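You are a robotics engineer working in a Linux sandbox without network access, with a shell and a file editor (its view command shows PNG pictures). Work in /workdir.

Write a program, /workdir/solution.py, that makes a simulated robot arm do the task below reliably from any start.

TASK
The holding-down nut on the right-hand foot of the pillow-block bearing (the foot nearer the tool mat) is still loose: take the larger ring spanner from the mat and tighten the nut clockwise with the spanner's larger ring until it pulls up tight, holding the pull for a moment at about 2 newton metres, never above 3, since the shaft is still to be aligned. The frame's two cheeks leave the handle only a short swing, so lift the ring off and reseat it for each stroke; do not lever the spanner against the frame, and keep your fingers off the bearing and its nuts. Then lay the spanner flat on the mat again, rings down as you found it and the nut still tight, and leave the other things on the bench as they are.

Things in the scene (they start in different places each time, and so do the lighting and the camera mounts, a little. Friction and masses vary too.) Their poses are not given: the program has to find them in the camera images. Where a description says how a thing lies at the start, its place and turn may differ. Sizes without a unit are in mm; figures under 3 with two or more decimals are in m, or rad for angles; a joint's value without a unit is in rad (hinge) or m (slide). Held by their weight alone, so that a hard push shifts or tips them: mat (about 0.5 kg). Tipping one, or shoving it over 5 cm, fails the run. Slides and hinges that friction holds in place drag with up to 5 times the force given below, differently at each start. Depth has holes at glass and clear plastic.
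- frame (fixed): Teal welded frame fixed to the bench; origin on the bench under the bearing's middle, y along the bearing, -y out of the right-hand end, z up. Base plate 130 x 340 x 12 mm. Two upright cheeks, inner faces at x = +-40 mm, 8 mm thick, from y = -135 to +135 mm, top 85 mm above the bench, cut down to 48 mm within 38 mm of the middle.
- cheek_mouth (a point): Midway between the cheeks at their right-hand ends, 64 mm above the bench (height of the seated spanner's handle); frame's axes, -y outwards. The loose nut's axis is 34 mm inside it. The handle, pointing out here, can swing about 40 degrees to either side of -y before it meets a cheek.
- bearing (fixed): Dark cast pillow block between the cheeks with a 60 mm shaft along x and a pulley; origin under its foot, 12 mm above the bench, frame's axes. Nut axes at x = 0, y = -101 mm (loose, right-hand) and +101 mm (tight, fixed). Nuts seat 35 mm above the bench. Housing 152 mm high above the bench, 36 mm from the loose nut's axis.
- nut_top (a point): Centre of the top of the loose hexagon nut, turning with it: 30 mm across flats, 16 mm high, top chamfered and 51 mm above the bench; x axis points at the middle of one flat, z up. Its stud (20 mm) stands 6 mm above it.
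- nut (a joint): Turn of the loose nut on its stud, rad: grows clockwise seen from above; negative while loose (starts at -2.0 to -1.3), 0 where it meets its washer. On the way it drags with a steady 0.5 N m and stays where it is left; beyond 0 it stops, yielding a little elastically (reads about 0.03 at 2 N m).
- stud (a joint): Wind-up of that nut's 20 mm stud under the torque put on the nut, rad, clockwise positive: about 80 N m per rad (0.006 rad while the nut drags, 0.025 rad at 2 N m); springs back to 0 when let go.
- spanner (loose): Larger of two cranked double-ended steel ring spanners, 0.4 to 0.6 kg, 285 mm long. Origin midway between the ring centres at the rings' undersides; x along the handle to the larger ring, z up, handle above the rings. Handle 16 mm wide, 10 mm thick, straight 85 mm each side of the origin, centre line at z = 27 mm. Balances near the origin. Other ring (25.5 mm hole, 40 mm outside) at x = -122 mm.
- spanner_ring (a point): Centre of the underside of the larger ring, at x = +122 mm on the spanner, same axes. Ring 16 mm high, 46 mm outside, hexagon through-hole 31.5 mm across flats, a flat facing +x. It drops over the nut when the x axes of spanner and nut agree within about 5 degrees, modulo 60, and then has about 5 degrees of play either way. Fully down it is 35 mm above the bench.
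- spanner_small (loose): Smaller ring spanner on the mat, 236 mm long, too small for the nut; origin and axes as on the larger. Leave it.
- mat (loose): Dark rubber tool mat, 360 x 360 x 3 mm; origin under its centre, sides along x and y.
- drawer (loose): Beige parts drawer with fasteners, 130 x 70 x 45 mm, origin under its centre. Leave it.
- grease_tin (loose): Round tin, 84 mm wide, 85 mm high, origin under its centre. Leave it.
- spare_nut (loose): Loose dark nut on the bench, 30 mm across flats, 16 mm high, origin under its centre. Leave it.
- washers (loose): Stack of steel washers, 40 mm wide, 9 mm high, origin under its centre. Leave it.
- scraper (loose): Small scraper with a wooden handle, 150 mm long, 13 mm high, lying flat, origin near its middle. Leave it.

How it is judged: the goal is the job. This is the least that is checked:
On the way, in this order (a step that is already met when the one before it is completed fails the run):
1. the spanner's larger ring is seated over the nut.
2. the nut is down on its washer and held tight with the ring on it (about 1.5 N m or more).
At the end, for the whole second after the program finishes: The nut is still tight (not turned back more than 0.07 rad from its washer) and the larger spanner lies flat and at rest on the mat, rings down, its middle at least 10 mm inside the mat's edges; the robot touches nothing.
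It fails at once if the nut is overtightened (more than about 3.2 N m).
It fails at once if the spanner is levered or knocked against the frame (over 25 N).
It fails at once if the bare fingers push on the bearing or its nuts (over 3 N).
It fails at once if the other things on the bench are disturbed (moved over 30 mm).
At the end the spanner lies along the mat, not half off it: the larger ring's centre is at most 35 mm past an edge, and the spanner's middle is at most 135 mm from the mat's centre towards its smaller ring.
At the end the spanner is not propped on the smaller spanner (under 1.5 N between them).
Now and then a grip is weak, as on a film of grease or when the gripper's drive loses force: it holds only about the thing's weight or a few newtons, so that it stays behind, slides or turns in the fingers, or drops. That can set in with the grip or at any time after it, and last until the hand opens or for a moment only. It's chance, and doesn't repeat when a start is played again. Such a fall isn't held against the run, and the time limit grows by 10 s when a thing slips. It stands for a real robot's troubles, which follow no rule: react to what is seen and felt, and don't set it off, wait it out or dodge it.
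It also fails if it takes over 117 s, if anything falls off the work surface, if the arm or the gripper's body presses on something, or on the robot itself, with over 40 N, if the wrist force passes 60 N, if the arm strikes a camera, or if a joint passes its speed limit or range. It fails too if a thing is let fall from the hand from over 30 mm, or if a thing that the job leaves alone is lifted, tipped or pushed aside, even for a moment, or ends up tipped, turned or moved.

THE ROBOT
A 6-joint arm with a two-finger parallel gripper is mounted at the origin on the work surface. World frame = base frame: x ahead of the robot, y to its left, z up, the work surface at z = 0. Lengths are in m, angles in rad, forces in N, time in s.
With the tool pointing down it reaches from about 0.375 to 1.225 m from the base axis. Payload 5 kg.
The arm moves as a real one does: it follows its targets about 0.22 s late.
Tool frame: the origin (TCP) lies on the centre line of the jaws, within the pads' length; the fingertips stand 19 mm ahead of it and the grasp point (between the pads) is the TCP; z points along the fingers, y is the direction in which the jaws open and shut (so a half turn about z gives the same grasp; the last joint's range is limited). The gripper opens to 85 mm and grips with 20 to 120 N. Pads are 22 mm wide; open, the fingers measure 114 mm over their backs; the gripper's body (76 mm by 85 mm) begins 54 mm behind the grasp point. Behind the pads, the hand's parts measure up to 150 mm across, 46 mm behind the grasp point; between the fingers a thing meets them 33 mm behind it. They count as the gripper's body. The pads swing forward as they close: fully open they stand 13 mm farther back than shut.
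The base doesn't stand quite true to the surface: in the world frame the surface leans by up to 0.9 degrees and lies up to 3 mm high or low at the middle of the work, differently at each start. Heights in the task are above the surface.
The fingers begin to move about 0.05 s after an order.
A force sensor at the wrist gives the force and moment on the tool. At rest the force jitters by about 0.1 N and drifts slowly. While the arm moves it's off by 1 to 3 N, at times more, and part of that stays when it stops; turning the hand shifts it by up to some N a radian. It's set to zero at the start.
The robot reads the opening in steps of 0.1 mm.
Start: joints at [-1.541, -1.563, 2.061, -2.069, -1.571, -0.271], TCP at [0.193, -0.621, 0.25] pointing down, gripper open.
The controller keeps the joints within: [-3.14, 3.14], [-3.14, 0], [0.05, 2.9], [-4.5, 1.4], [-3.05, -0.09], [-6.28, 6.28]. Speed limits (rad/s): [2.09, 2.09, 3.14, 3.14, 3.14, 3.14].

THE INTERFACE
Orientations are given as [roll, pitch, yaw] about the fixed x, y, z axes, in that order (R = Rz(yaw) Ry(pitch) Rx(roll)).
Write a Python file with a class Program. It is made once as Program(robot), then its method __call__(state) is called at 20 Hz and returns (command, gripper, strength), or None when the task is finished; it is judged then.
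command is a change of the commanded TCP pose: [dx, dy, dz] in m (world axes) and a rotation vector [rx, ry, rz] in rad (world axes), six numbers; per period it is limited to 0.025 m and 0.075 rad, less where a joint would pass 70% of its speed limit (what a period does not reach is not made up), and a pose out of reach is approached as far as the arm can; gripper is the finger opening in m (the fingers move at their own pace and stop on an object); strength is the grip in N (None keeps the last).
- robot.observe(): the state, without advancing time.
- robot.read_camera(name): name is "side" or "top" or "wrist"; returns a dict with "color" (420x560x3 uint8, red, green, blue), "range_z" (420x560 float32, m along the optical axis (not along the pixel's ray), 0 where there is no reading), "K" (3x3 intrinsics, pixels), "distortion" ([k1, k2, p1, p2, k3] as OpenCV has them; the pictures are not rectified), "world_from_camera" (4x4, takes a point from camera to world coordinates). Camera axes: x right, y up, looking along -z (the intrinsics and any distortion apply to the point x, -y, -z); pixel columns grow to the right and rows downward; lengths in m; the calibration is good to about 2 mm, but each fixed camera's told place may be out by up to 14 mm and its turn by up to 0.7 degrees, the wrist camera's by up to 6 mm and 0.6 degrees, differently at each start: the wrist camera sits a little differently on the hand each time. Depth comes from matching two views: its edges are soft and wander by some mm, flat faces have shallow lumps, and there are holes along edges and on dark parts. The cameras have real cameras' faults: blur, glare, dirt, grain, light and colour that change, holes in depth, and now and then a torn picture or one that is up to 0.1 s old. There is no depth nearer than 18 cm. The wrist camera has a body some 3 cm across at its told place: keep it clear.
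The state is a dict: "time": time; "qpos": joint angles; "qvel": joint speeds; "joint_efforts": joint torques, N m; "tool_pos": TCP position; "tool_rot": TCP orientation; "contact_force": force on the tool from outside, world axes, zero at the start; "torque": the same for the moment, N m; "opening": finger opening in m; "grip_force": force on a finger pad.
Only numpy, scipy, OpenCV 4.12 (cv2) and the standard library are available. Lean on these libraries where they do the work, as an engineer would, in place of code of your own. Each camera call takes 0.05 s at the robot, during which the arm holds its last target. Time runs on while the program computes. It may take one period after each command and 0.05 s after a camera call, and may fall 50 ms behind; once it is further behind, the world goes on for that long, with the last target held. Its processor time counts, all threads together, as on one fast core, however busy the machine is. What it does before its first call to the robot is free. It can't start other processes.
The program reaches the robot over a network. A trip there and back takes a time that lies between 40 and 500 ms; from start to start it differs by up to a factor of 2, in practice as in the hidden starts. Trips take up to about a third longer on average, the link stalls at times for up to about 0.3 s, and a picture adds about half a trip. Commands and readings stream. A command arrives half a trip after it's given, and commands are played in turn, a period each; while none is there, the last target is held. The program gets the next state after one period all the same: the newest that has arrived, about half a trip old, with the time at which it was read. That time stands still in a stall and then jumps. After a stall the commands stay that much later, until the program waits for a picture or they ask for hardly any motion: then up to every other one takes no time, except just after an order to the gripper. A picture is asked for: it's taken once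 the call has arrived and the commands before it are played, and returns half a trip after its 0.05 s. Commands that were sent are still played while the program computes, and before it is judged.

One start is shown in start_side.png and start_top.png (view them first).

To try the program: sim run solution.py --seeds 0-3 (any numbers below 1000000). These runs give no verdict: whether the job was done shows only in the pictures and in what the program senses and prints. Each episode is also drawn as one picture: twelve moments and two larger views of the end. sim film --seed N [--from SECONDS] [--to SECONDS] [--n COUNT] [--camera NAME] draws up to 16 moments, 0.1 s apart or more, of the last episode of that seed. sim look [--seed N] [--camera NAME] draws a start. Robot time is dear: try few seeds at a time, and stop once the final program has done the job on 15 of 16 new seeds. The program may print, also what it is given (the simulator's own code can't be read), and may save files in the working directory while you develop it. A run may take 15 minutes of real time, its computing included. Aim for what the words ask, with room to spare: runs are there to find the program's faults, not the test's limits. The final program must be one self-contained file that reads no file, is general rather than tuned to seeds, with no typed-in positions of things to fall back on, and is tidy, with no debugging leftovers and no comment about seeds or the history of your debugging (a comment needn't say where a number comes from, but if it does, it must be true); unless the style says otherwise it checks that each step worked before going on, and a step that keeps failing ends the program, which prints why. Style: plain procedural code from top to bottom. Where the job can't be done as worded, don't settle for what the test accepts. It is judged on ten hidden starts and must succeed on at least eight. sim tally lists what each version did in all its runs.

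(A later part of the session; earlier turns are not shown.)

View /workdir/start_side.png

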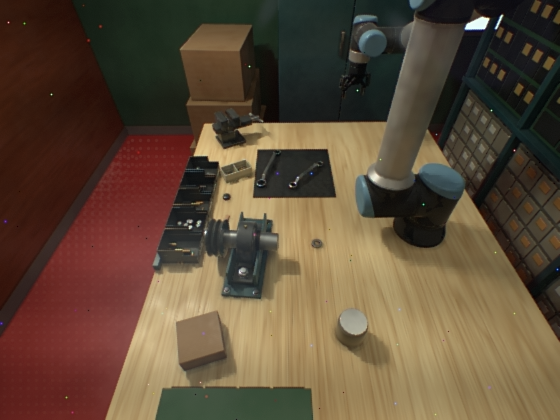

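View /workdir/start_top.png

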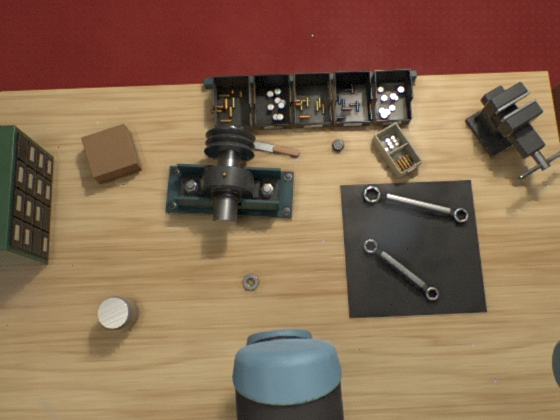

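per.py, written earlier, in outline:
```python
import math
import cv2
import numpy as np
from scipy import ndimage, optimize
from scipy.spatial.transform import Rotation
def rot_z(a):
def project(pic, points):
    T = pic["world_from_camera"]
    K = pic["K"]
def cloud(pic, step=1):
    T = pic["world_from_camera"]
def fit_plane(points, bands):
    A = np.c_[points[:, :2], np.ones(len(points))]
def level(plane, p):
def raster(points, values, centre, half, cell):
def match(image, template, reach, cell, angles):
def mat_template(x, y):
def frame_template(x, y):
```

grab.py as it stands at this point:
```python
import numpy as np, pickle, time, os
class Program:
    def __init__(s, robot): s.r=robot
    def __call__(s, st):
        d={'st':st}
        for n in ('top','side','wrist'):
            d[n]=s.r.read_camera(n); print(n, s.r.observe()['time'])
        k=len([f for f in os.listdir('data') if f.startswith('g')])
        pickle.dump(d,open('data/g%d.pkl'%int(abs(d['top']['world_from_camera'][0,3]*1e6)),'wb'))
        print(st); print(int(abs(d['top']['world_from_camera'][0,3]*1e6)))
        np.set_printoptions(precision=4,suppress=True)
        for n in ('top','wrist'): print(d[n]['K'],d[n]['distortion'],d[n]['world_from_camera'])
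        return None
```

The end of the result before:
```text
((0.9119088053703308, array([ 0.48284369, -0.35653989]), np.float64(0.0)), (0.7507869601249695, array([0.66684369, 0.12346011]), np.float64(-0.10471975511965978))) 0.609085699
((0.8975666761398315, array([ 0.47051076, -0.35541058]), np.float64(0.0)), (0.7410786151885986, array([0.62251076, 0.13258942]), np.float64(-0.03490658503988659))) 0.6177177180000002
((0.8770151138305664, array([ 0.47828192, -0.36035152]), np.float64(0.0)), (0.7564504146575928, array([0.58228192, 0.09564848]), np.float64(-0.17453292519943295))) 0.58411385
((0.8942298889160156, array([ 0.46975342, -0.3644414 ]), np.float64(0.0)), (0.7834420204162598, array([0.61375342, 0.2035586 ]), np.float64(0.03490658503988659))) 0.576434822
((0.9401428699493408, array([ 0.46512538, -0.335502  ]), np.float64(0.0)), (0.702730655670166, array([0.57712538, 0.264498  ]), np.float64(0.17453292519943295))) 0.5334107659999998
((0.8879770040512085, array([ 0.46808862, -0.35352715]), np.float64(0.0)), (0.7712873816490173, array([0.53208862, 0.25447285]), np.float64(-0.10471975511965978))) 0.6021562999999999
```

```bash
cd /workdir; sim run ex1.py --seeds 1-4; cat > v4.py <<'E'
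from per import *
import pickle,glob
rows=[]
for f in sorted(glob.glob('data/e*.pkl')):
    d=pickle.load(open(f,'rb'))
    rows.append([c['color'][...,::-1] for n,c in d['pics'][1:]])
cv2.imwrite('m.png',np.vstack([np.hstack(r[:2]+r[3:4]) for r in rows]))
cv2.imwrite('m2.png',np.vstack([np.hstack([cv2.resize(x[0:220,150:430],None,fx=2,fy=2,interpolation=cv2.INTER_CUBIC) for x in r[2:]]) for r in rows]))
E
python3 v4.py
```

View /workdir/m.png

View /workdir/m2.png

```text
seed 1: ran (13.57 s, 0.14 s of it while the program computed)
  peaks (forces smoothed over 0.04 s; joint_speed as a share of its limit): {'wrist_N': 0.86, 'joint_speed': 0.33}
  printed:
    [ 0.46512538 -0.335502  ] [0.57712538 0.264498  ] 0.17453292519943295
seed 2: ran (13.14 s, 0.12 s of it while the program computed)
  peaks (forces smoothed over 0.04 s; joint_speed as a share of its limit): {'wrist_N': 0.95, 'joint_speed': 0.34}
  printed:
    [ 0.48284369 -0.35653989] [0.66684369 0.12346011] -0.10471975511965978
seed 3: ran (13.3 s, 0.11 s of it while the program computed)
  peaks (forces smoothed over 0.04 s; joint_speed as a share of its limit): {'wrist_N': 0.85, 'joint_speed': 0.33}
  printed:
    [ 0.46975342 -0.3644414 ] [0.61375342 0.2035586 ] 0.03490658503988659
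seed 4: ran (14.46 s, 0.12 s of it while the program computed)
  peaks (forces smoothed over 0.04 s; joint_speed as a share of its limit): {'wrist_N': 0.86, 'joint_speed': 0.35}
  printed:
    [ 0.46808862 -0.35352715] [0.53208862 0.25447285] -0.10471975511965978
seed 1 drawn, picture: /workdir/pics/film_10_1.png
seed 2 drawn, picture: /workdir/pics/film_10_2.png
seed 3 drawn, picture: /workdir/pics/film_10_3.png
seed 4 drawn, picture: /workdir/pics/film_10_4.png
4 run
```

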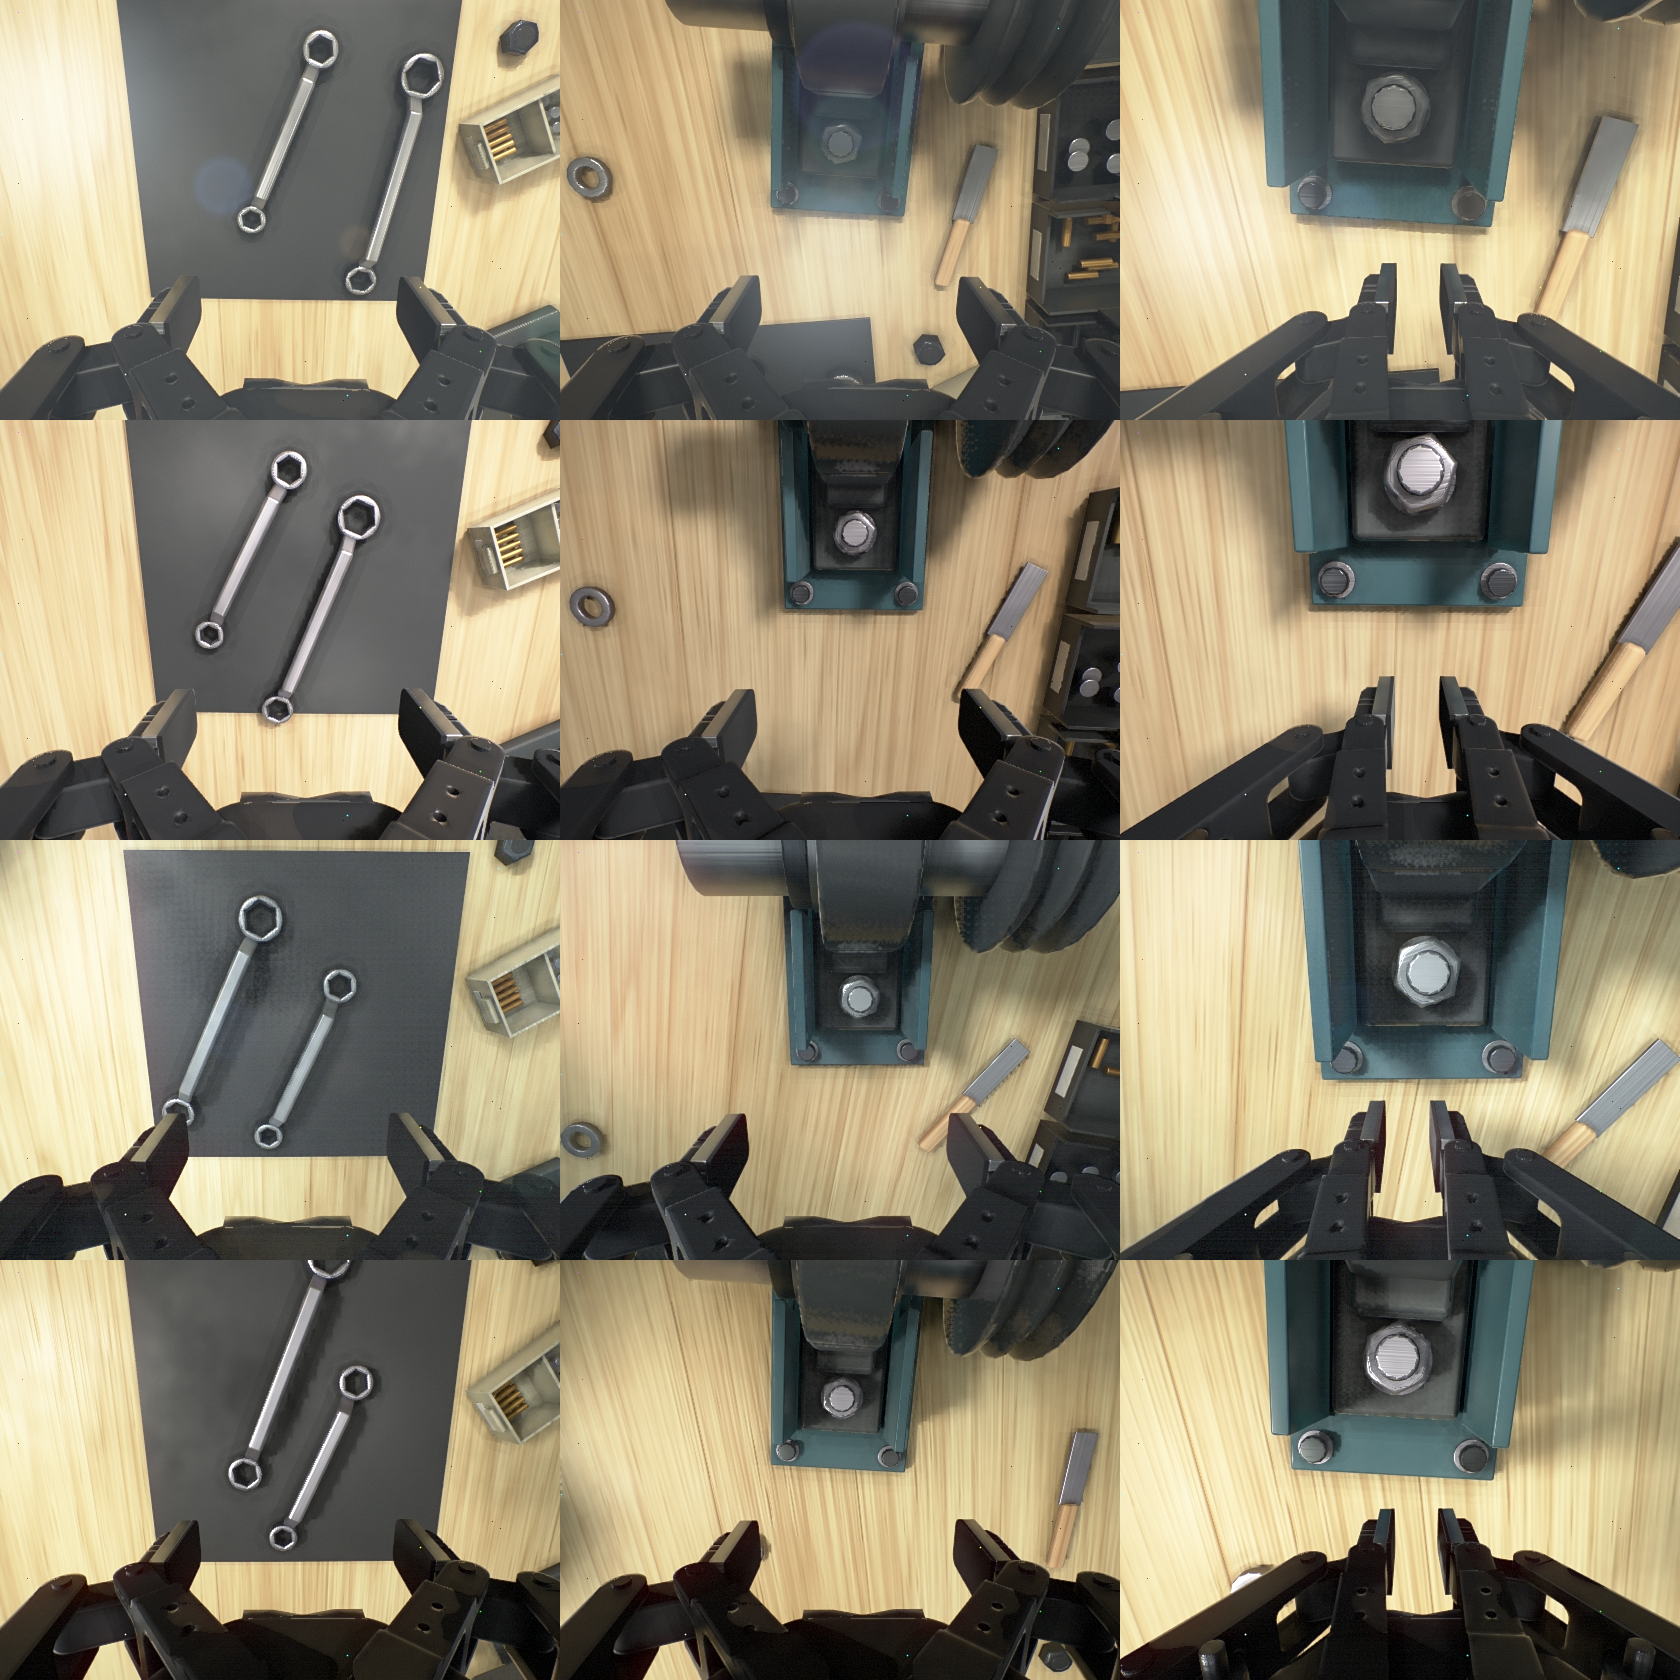

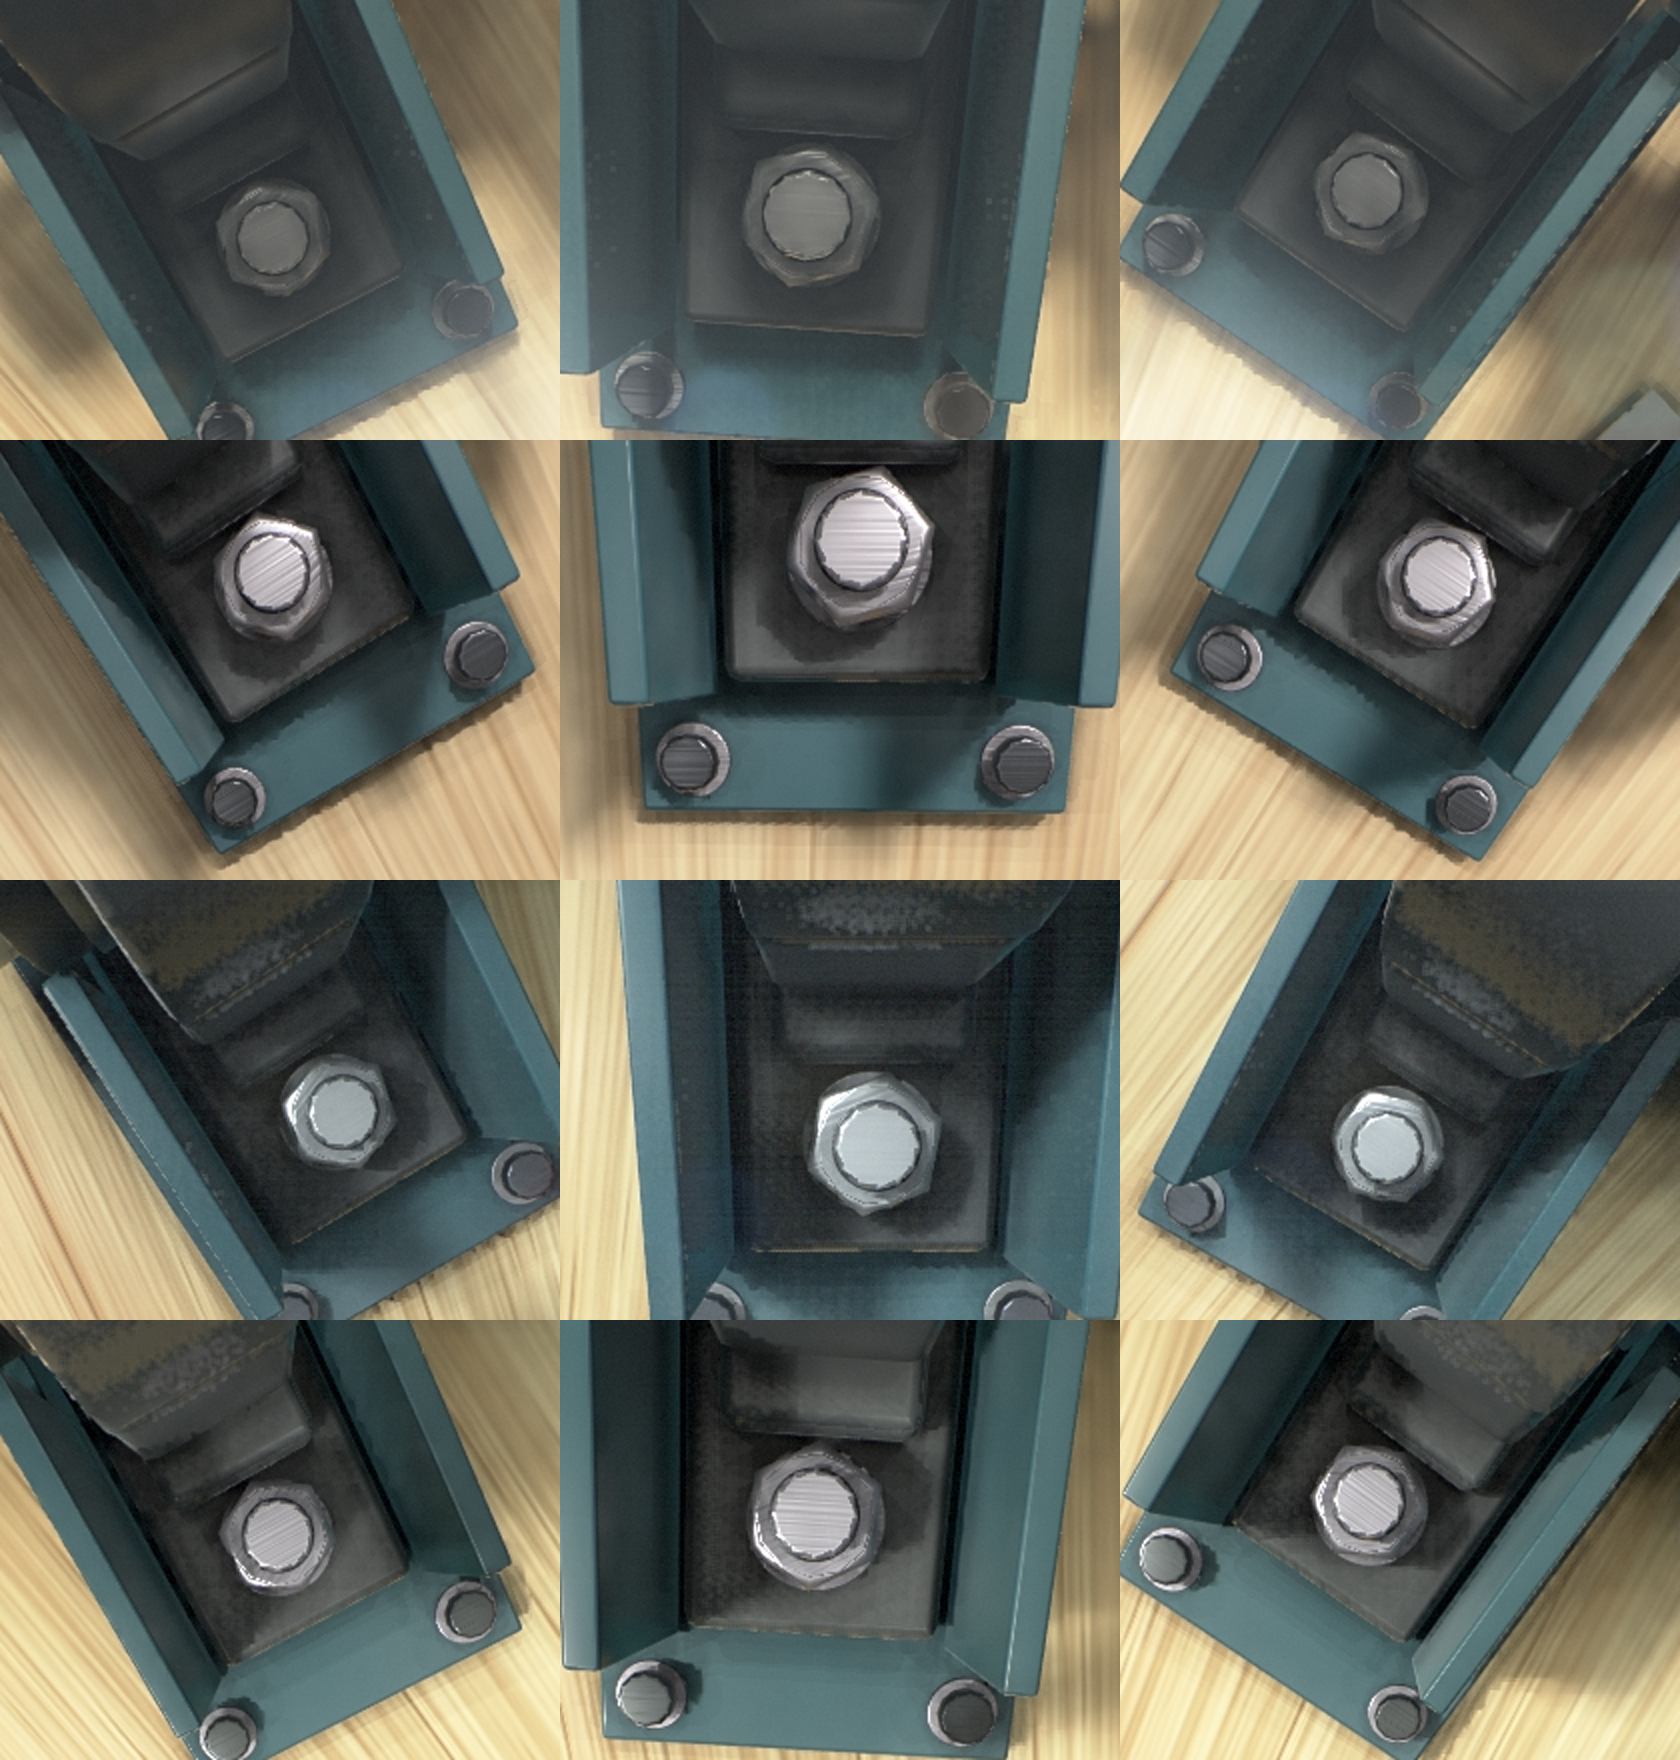

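```bash
cd /workdir; cat > v5.py <<'E'
from per import *
import pickle,glob
np.set_printoptions(precision=4,suppress=True,linewidth=170)
rows=[]
for f in sorted(glob.glob('data/e*.pkl')):
    d=pickle.load(open(f,'rb'));r=[]
    for n,c in d['pics'][1:4]:
        P,C=cloud(c);pl=fit_plane(P[np.abs(P[:,2])<.02][::9],(.01,.005,.002,.0015));print(n,pl,level(pl,np.array([.55,-.1])))
        H,S=raster(P,P[:,2]-level(pl,P),c['world_from_camera'][:2,3]-[0,.03 if n=='mat' else 0],.21 if n=='mat' else .14,.0015 if n=='mat' else .001)
        a=cv2.applyColorMap(np.clip((H+.005)/(.045 if n=='mat' else .1)*255,0,255).astype(np.uint8),cv2.COLORMAP_TURBO);a[S==0]=0
        r.append(cv2.resize(a,(500,500)))
    rows.append(np.hstack(r))
cv2.imwrite('m.png',np.vstack(rows))
for s,p,R in d['log'][::4]:
    print('%.2f'%s['time'],(s['tool_pos']-p)*1e3,np.degrees(Rotation.from_matrix(Rotation.from_euler('xyz',s['tool_rot']).as_matrix()@R.T).as_rotvec()).round(2),s['contact_force'].round(2),s['torque'].round(3),s['opening'])
E
python3 v5.py
```

View /workdir/m.png

```text
mat [ 0.0102  0.0161 -0.0019] 0.002100516119801333
frame [ 0.0092  0.0099 -0.0064] -0.0023093415902139735
nut [ 0.0063  0.008  -0.005 ] -0.0022932879378271013
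mat [ 0.0137  0.0066 -0.0045] 0.00236034693293321
frame [ 0.0103  0.0012 -0.0049] 0.0006169828389496279
nut [ 0.0091  0.0045 -0.0048] -0.0002267494872584307
mat [-0.0113  0.0002  0.0039] -0.0023339909199930264
frame [-0.0144 -0.0038  0.0046] -0.0029767101542964363
nut [-0.0159 -0.002   0.0058] -0.002743522359682949
mat [-0.0072 -0.0013  0.0041] 0.00030465837052152077
frame [-0.0115 -0.0052  0.0041] -0.0017300445331006383
nut [-0.0128 -0.003   0.0043] -0.002452447309026734
0.48 [-0.1761 -0.1622  0.0206] [-0.01  0.   -0.09] [ 0.08 -0.02 -0.05] [0.002 0.006 0.002] 0.085384
0.68 [-3.814  -3.4368 -0.2498] [-0.01 -0.   -2.25] [0.01 0.18 0.11] [ 0.002 -0.003 -0.015] 0.085384
0.87 [-11.7447 -10.5761  -0.8411] [-0.   -0.   -6.95] [0.11 0.22 0.09] [-0.011  0.011 -0.003] 0.08496799999999999
1.08 [-21.4526 -19.2663  -1.5266] [ -0.     0.   -12.65] [0.19 0.51 0.98] [-0.033  0.024 -0.006] 0.08496799999999999
1.28 [-30.4069 -27.3145  -2.1953] [  0.     0.   -17.95] [-0.18  0.05  0.06] [-0.026  0.018  0.006] 0.08496799999999999
1.48 [-38.2863 -34.4442  -2.6969] [ -0.    -0.   -22.63] [ 0.85 -0.85 -2.8 ] [-0.023  0.012 -0.007] 0.08496799999999999
1.68 [-44.9137 -40.4302  -3.1936] [ -0.     0.   -26.55] [ 0.29 -0.98 -0.03] [-0.045  0.008  0.002] 0.08496799999999999
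1.88 [-49.9287 -44.9994  -3.5387] [ -0.    -0.   -29.55] [ 2.43 -0.89  0.35] [-0.052 -0.024  0.006] 0.08496799999999999
2.08 [-54.3401 -49.0142  -3.8913] [  0.     0.   -32.18] [ 2.71 -0.75  1.28] [-0.046 -0.043  0.003] 0.08496799999999999
2.28 [-55.6887 -50.2788  -3.9611] [ -0.    -0.   -32.99] [ 1.98 -1.74 -0.05] [-0.043 -0.058  0.012] 0.08496799999999999
2.48 [-56.4506 -51.0093  -4.0126] [ -0.    -0.   -33.46] [ 3.16 -2.65  0.28] [-0.039 -0.117  0.027] 0.08496799999999999
2.68 [-55.8237 -50.4786  -3.9806] [  0.   -0.  -33.1] [ 3.82 -0.67  1.53] [-0.027 -0.104  0.034] 0.08496799999999999
2.88 [-54.7452 -49.5183  -3.9052] [  0.    -0.   -32.46] [ 3.91 -0.68 -1.14] [-0.017 -0.137  0.041] 0.08496799999999999
3.08 [-50.3972 -45.5502  -3.6148] [  0.    -0.   -29.87] [ 5.05 -0.09 -1.37] [ 0.005 -0.16   0.05 ] 0.08496799999999999
3.28 [-45.5358 -41.2224  -3.2169] [ -0.    -0.   -27.01] [7.08 0.66 0.98] [ 0.029 -0.167  0.051] 0.08496799999999999
3.48 [-39.314  -35.5703  -2.7877] [  0.    -0.   -23.31] [ 6.42  2.25 -0.15] [ 0.043 -0.194  0.066] 0.08496799999999999
3.68 [-31.6728 -28.655   -2.2242] [ -0.    -0.   -18.78] [ 5.4   1.3  -0.02] [ 0.051 -0.185  0.082] 0.08496799999999999
3.88 [-23.195  -20.9711  -1.6266] [ -0.    -0.   -13.75] [ 5.32  2.82 -1.28] [ 0.093 -0.196  0.085] 0.08496799999999999
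3.97 [-18.7097 -16.9039  -1.3146] [  0.    -0.   -11.09] [ 5.73  1.01 -1.1 ] [ 0.077 -0.187  0.07 ] 0.08496799999999999
4.28 [-4.4906 -4.0674 -0.3305] [ 0.01 -0.   -2.68] [ 6.7   2.74 -1.79] [ 0.121 -0.211  0.082] 0.08496799999999999
4.48 [-1.6195 -1.4416 -0.1191] [ 0.   -0.   -0.96] [ 5.62  2.86 -0.43] [ 0.083 -0.181  0.069] 0.08496799999999999
5.14 [-0.7206 -7.1687  1.0845] [ 0.   -0.    0.09] [5.94 2.79 0.02] [ 0.089 -0.191  0.064] 0.08496799999999999
5.35 [ -3.6685 -36.2792   5.4491] [0.   0.   0.46] [5.89 2.61 0.04] [ 0.078 -0.183  0.08 ] 0.08496799999999999
5.55 [ -7.914  -78.788   11.8248] [-0. -0.  1.] [ 5.84  2.1  -0.25] [ 0.003 -0.164  0.065] 0.08496799999999999
5.76 [ -11.4598 -115.4708   17.3073] [0.   0.   1.47] [6.88 1.54 1.39] [-0.012 -0.164  0.073] 0.08496799999999999
5.95 [ -14.1162 -144.8926   21.8068] [-0.   -0.    1.84] [ 5.25  1.33 -0.84] [-0.014 -0.158  0.065] 0.08496799999999999
6.15 [ -15.2197 -160.1189   24.1386] [-0.   -0.    2.04] [ 6.2   2.56 -1.62] [ 0.033 -0.166  0.079] 0.08496799999999999
6.35 [ -15.0533 -162.2489   24.4247] [-0.   -0.    2.08] [ 3.23  2.06 -0.52] [ 0.056 -0.181  0.077] 0.08496799999999999
6.55 [ -13.7767 -151.7045   22.795 ] [-0.   -0.01  1.94] [8.11 2.99 0.27] [ 0.082 -0.168  0.086] 0.08496799999999999
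6.74 [ -11.9039 -132.0991   19.808 ] [ 0.   -0.01  1.7 ] [ 4.77  4.15 -0.38] [ 0.088 -0.201  0.075] 0.08496799999999999
6.94 [ -8.5652 -96.7558  14.4887] [ 0.   -0.    1.24] [7.39 4.62 1.78] [ 0.141 -0.184  0.07 ] 0.08496799999999999
7.15 [ -4.1389 -48.6448   7.2918] [ 0.   -0.    0.63] [ 6.42  1.7  -0.69] [ 0.143 -0.192  0.063] 0.08496799999999999
7.35 [ -1.2581 -15.6772   2.3498] [0.01 0.   0.22] [6.76 2.57 0.06] [ 0.19  -0.185  0.073] 0.08496799999999999
7.55 [-0.2444 -2.7137  0.4014] [0.   0.   0.05] [6.12 2.71 0.28] [ 0.123 -0.193  0.083] 0.08496799999999999
8.21 [ 9.0056  1.5189 13.8972] [ 0.   -0.    6.25] [ 5.99  2.5  -0.24] [ 0.084 -0.179  0.074] 0.08496799999999999
8.40 [27.5408  4.6386 42.362 ] [ 0.   -0.   19.05] [ 5.75  2.61 -0.16] [ 0.092 -0.205  0.078] 0.076128
8.60 [38.8691  6.5212 59.655 ] [-0.01 -0.03 26.76] [ 5.7   1.61 -0.67] [ 0.084 -0.237  0.081] 0.047319999999999994
8.81 [26.7412  4.3743 40.6291] [-0.01 -0.02 18.27] [6.74 2.35 0.53] [ 0.045 -0.195  0.061] 0.020072
9.01 [ 9.9679  1.5931 14.939 ] [0.   0.01 6.86] [ 5.91  0.27 -0.81] [ 0.031 -0.126  0.07 ] 0.019968
9.20 [1.8036 0.3092 2.7716] [0.01 0.03 1.37] [5.09 1.29 0.46] [ 0.024 -0.148  0.069] 0.019968
9.89 [-8.5007  3.3757  7.5498] [ 0.   -0.   -6.25] [5.76 0.65 0.17] [ 0.012 -0.186  0.073] 0.019968
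10.09 [-25.9416  10.3488  22.9938] [  0.    -0.   -19.05] [5.5  0.52 0.23] [ 0.02  -0.143  0.074] 0.019968
10.29 [-35.635   14.2657  31.7511] [  0.    -0.02 -26.19] [4.91 0.94 0.22] [ 0.051 -0.117  0.064] 0.019968
10.49 [-24.0872   9.6824  21.71  ] [  0.    -0.02 -17.77] [ 4.55  0.9  -0.88] [ 0.043 -0.17   0.062] 0.019968
10.69 [-8.7113  3.4851  7.9337] [ 0.    0.   -6.48] [5.72 0.81 0.05] [ 0.031 -0.237  0.067] 0.019968
10.89 [-1.5649  0.5872  1.4104] [ 0.    0.01 -1.19] [5.57 2.33 0.01] [ 0.07  -0.207  0.066] 0.019968
11.56 [-9.0397 -1.5539 -7.5136] [ 0.   -0.   -6.25] [5.71 2.56 0.22] [ 0.072 -0.187  0.065] 0.019968
11.76 [-27.5356  -4.7195 -22.9698] [  0.     0.   -19.05] [ 5.63  2.84 -0.08] [ 0.085 -0.143  0.069] 0.019968
11.96 [-38.0506  -6.492  -31.7809] [  0.     0.02 -26.19] [5.64 2.04 1.19] [ 0.073 -0.113  0.068] 0.019968
12.16 [-25.6936  -4.4927 -21.5505] [  0.     0.01 -17.77] [4.9  3.45 0.98] [ 0.116 -0.159  0.092] 0.019968
12.36 [-9.1495 -1.7205 -7.7547] [ 0.   -0.01 -6.47] [6.64 3.29 0.95] [ 0.123 -0.22   0.069] 0.019968
12.56 [-1.4936 -0.3452 -1.2821] [ 0.   -0.02 -1.18] [ 5.18  3.94 -0.18] [ 0.138 -0.183  0.076] 0.019968
```

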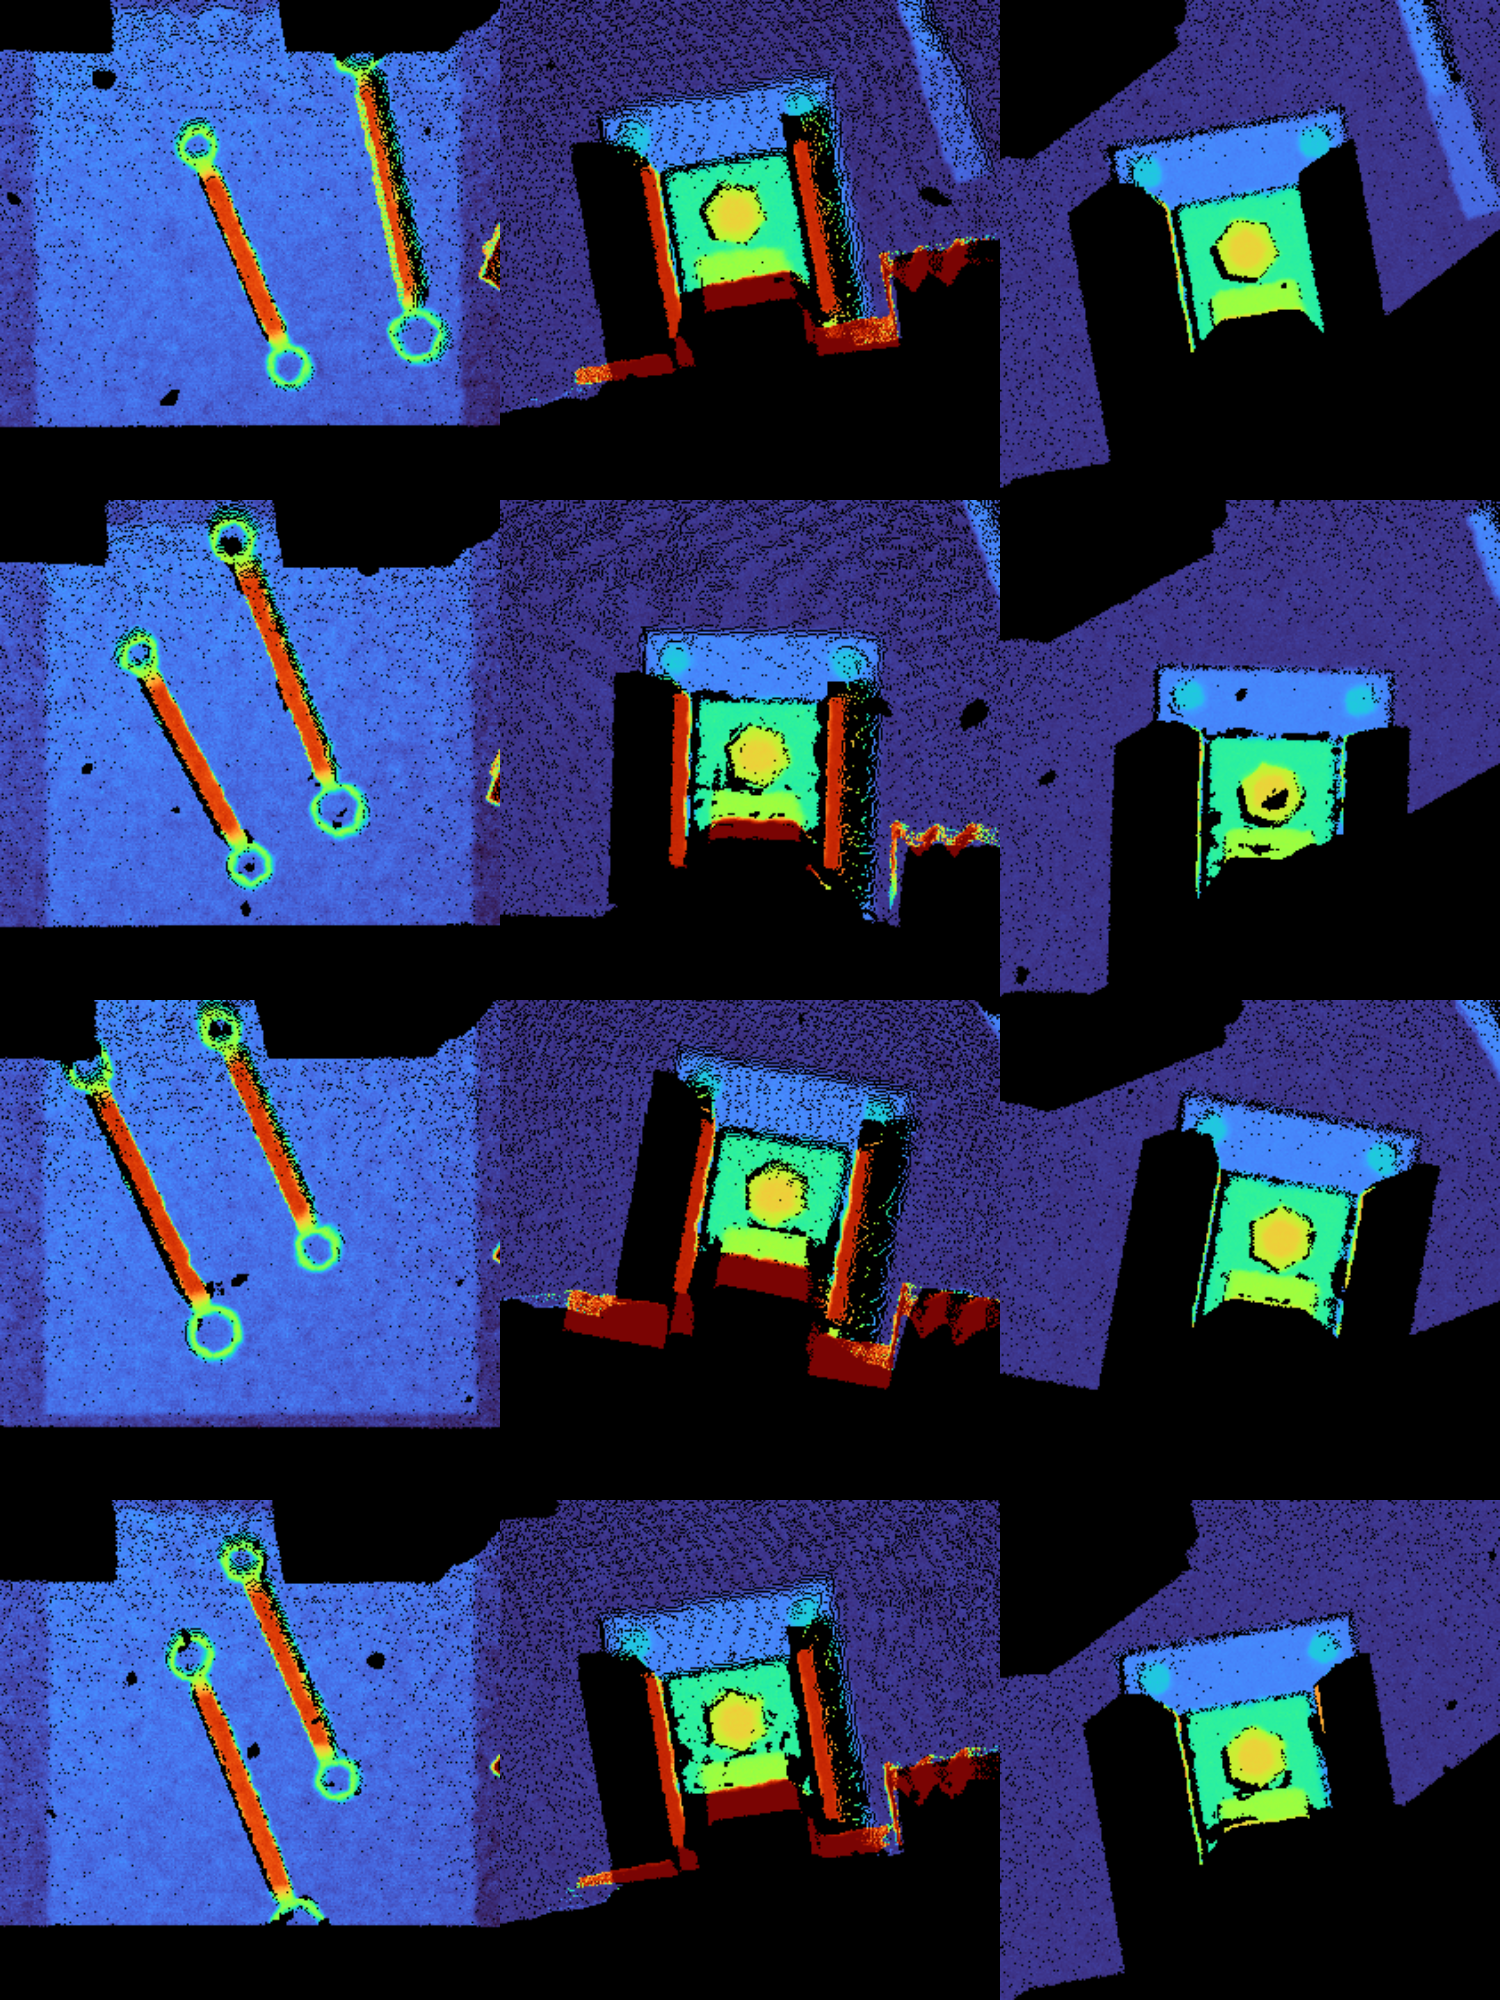

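```bash
cd /workdir; cat > grab.py <<'E'
import numpy as np, pickle
class Program:
    def __init__(s, robot): s.r=robot
    def __call__(s, st):
        d={'top':s.r.read_camera('top')};k=int(abs(d['top']['world_from_camera'][0,3]*1e6))
        pickle.dump(d,open('data/t%d.pkl'%k,'wb'));print(k)
E
sim run grab.py --seeds 6-29 | grep -E "^seed|^    [0-9]" | paste - - ; cat > v6.py <<'E'
from per import *
import pickle,glob
out=[]
for f in sorted(glob.glob('data/[gt]*.pkl')):
    c=pickle.load(open(f,'rb'))['top'];(s1,mat,my),(s2,fr,fy)=overview(c)
    print(f,'%.2f'%s1,mat.round(3),my,'%.2f'%s2,fr.round(3),round(math.degrees(fy)))
    P,C=cloud(c);pl=fit_plane(P[np.abs(P[:,2])<.04][::9],(.03,.015,.008))
    nut=fr-.101*rot_z(fy)[:2,1];im=c['color'][...,::-1].copy()
    a=fy-np.pi/2+np.radians(np.linspace(-37,37,20));q=np.vstack([nut,nut+.264*np.c_[np.cos(a),np.sin(a)]])
    cv2.polylines(im,[project(c,np.c_[q,level(pl,q)+.04]).astype(np.int32)],True,(0,255,0),1)
    out.append(im[60:300,150:500])
cv2.imwrite('m.png',np.vstack([np.hstack(out[i:i+5]) for i in range(0,30,5)]))
E
python3 v6.py
```

View /workdir/m.png

```text
seed 6: ran (1.63 s)	    246841
seed 7: ran (1.57 s)	    209165
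seed 8: ran (1.58 s)	    247241
seed 9: ran (1.67 s)	    273871
seed 10: ran (1.64 s)	    251206
seed 11: ran (1.67 s)	    238955
seed 12: ran (1.58 s)	    230724
seed 13: ran (1.6 s)	    276274
seed 14: ran (1.57 s)	    258638
seed 15: ran (1.72 s)	    270448
seed 16: ran (1.6 s)	    224264
seed 17: ran (1.72 s)	    235147
seed 18: ran (1.72 s)	    256020
seed 19: ran (1.72 s)	    253947
seed 20: ran (1.64 s)	    226894
seed 21: ran (1.62 s)	    285037
seed 22: ran (1.66 s)	    238207
seed 23: ran (1.72 s)	    238635
seed 24: ran (1.58 s)	    218174
seed 25: ran (1.69 s)	    249335
seed 26: ran (1.69 s)	    260945
seed 27: ran (1.73 s)	    228961
seed 28: ran (1.57 s)	    214446
seed 29: ran (1.63 s)	    266514
data/g237163.pkl 0.91 [ 0.483 -0.357] 0.0 0.75 [0.667 0.123] -6
data/g244340.pkl 0.90 [ 0.471 -0.355] 0.0 0.74 [0.623 0.133] -2
data/g246858.pkl 0.88 [ 0.478 -0.36 ] 0.0 0.76 [0.582 0.096] -10
data/g247916.pkl 0.89 [ 0.47  -0.364] 0.0 0.78 [0.614 0.204] 2
data/g252898.pkl 0.94 [ 0.465 -0.336] 0.0 0.70 [0.577 0.264] 10
data/g266497.pkl 0.89 [ 0.468 -0.354] 0.0 0.77 [0.532 0.254] -6
data/t209165.pkl 0.91 [ 0.482 -0.359] 0.0 0.78 [0.562 0.281] -2
data/t214446.pkl 0.82 [ 0.47  -0.334] 0.0 0.74 [0.622 0.162] -10
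data/t218174.pkl 0.93 [ 0.466 -0.338] 0.0 0.77 [0.626 0.134] 2
data/t224264.pkl 0.61 [ 0.461 -0.364] 0.0 0.77 [0.597 0.156] -2
data/t226894.pkl 0.90 [ 0.469 -0.365] 0.0 0.75 [0.621 0.099] 2
data/t228961.pkl 0.92 [ 0.484 -0.361] 0.0 0.79 [0.604 0.063] -2
data/t230724.pkl 0.55 [ 0.474 -0.317] 0.0 0.70 [0.578 0.227] -6
data/t235147.pkl 0.94 [ 0.457 -0.348] 0.0 0.80 [0.593 0.236] -2
data/t238207.pkl 0.94 [ 0.468 -0.357] 0.0 0.76 [0.588 0.099] 2
data/t238635.pkl 0.75 [ 0.458 -0.366] -0.05235987755982989 0.76 [0.514 0.322] -10
data/t238955.pkl 0.80 [ 0.46  -0.351] 0.0 0.75 [0.516 0.297] -10
data/t246841.pkl 0.92 [ 0.477 -0.357] 0.0 0.75 [0.557 0.307] -2
data/t247241.pkl 0.90 [ 0.476 -0.368] 0.0 0.71 [0.556 0.288] 2
data/t249335.pkl 0.69 [ 0.46  -0.356] 0.0 0.78 [0.572 0.188] -2
data/t251206.pkl 0.94 [ 0.469 -0.351] 0.0 0.79 [0.525 0.201] -2
data/t253947.pkl 0.62 [ 0.485 -0.337] 0.0 0.75 [0.557 0.167] -10
data/t256020.pkl 0.91 [ 0.476 -0.344] 0.0 0.74 [0.62  0.136] -6
data/t258638.pkl 0.51 [ 0.442 -0.343] 0.0 0.77 [0.514 0.329] 6
data/t260945.pkl 0.95 [ 0.457 -0.349] 0.0 0.78 [0.585 0.139] 2
data/t266514.pkl 0.91 [ 0.479 -0.359] 0.0 0.74 [0.575 0.137] -2
data/t270448.pkl 0.44 [ 0.474 -0.349] 0.0 0.66 [0.57  0.211] -10
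data/t273871.pkl 0.91 [ 0.484 -0.347] 0.0 0.75 [0.508 0.301] 2
data/t276274.pkl 0.90 [ 0.49  -0.346] 0.0 0.75 [0.602 0.15 ] -6
data/t285037.pkl 0.91 [ 0.487 -0.339] 0.0 0.76 [0.575 0.301] -10
```

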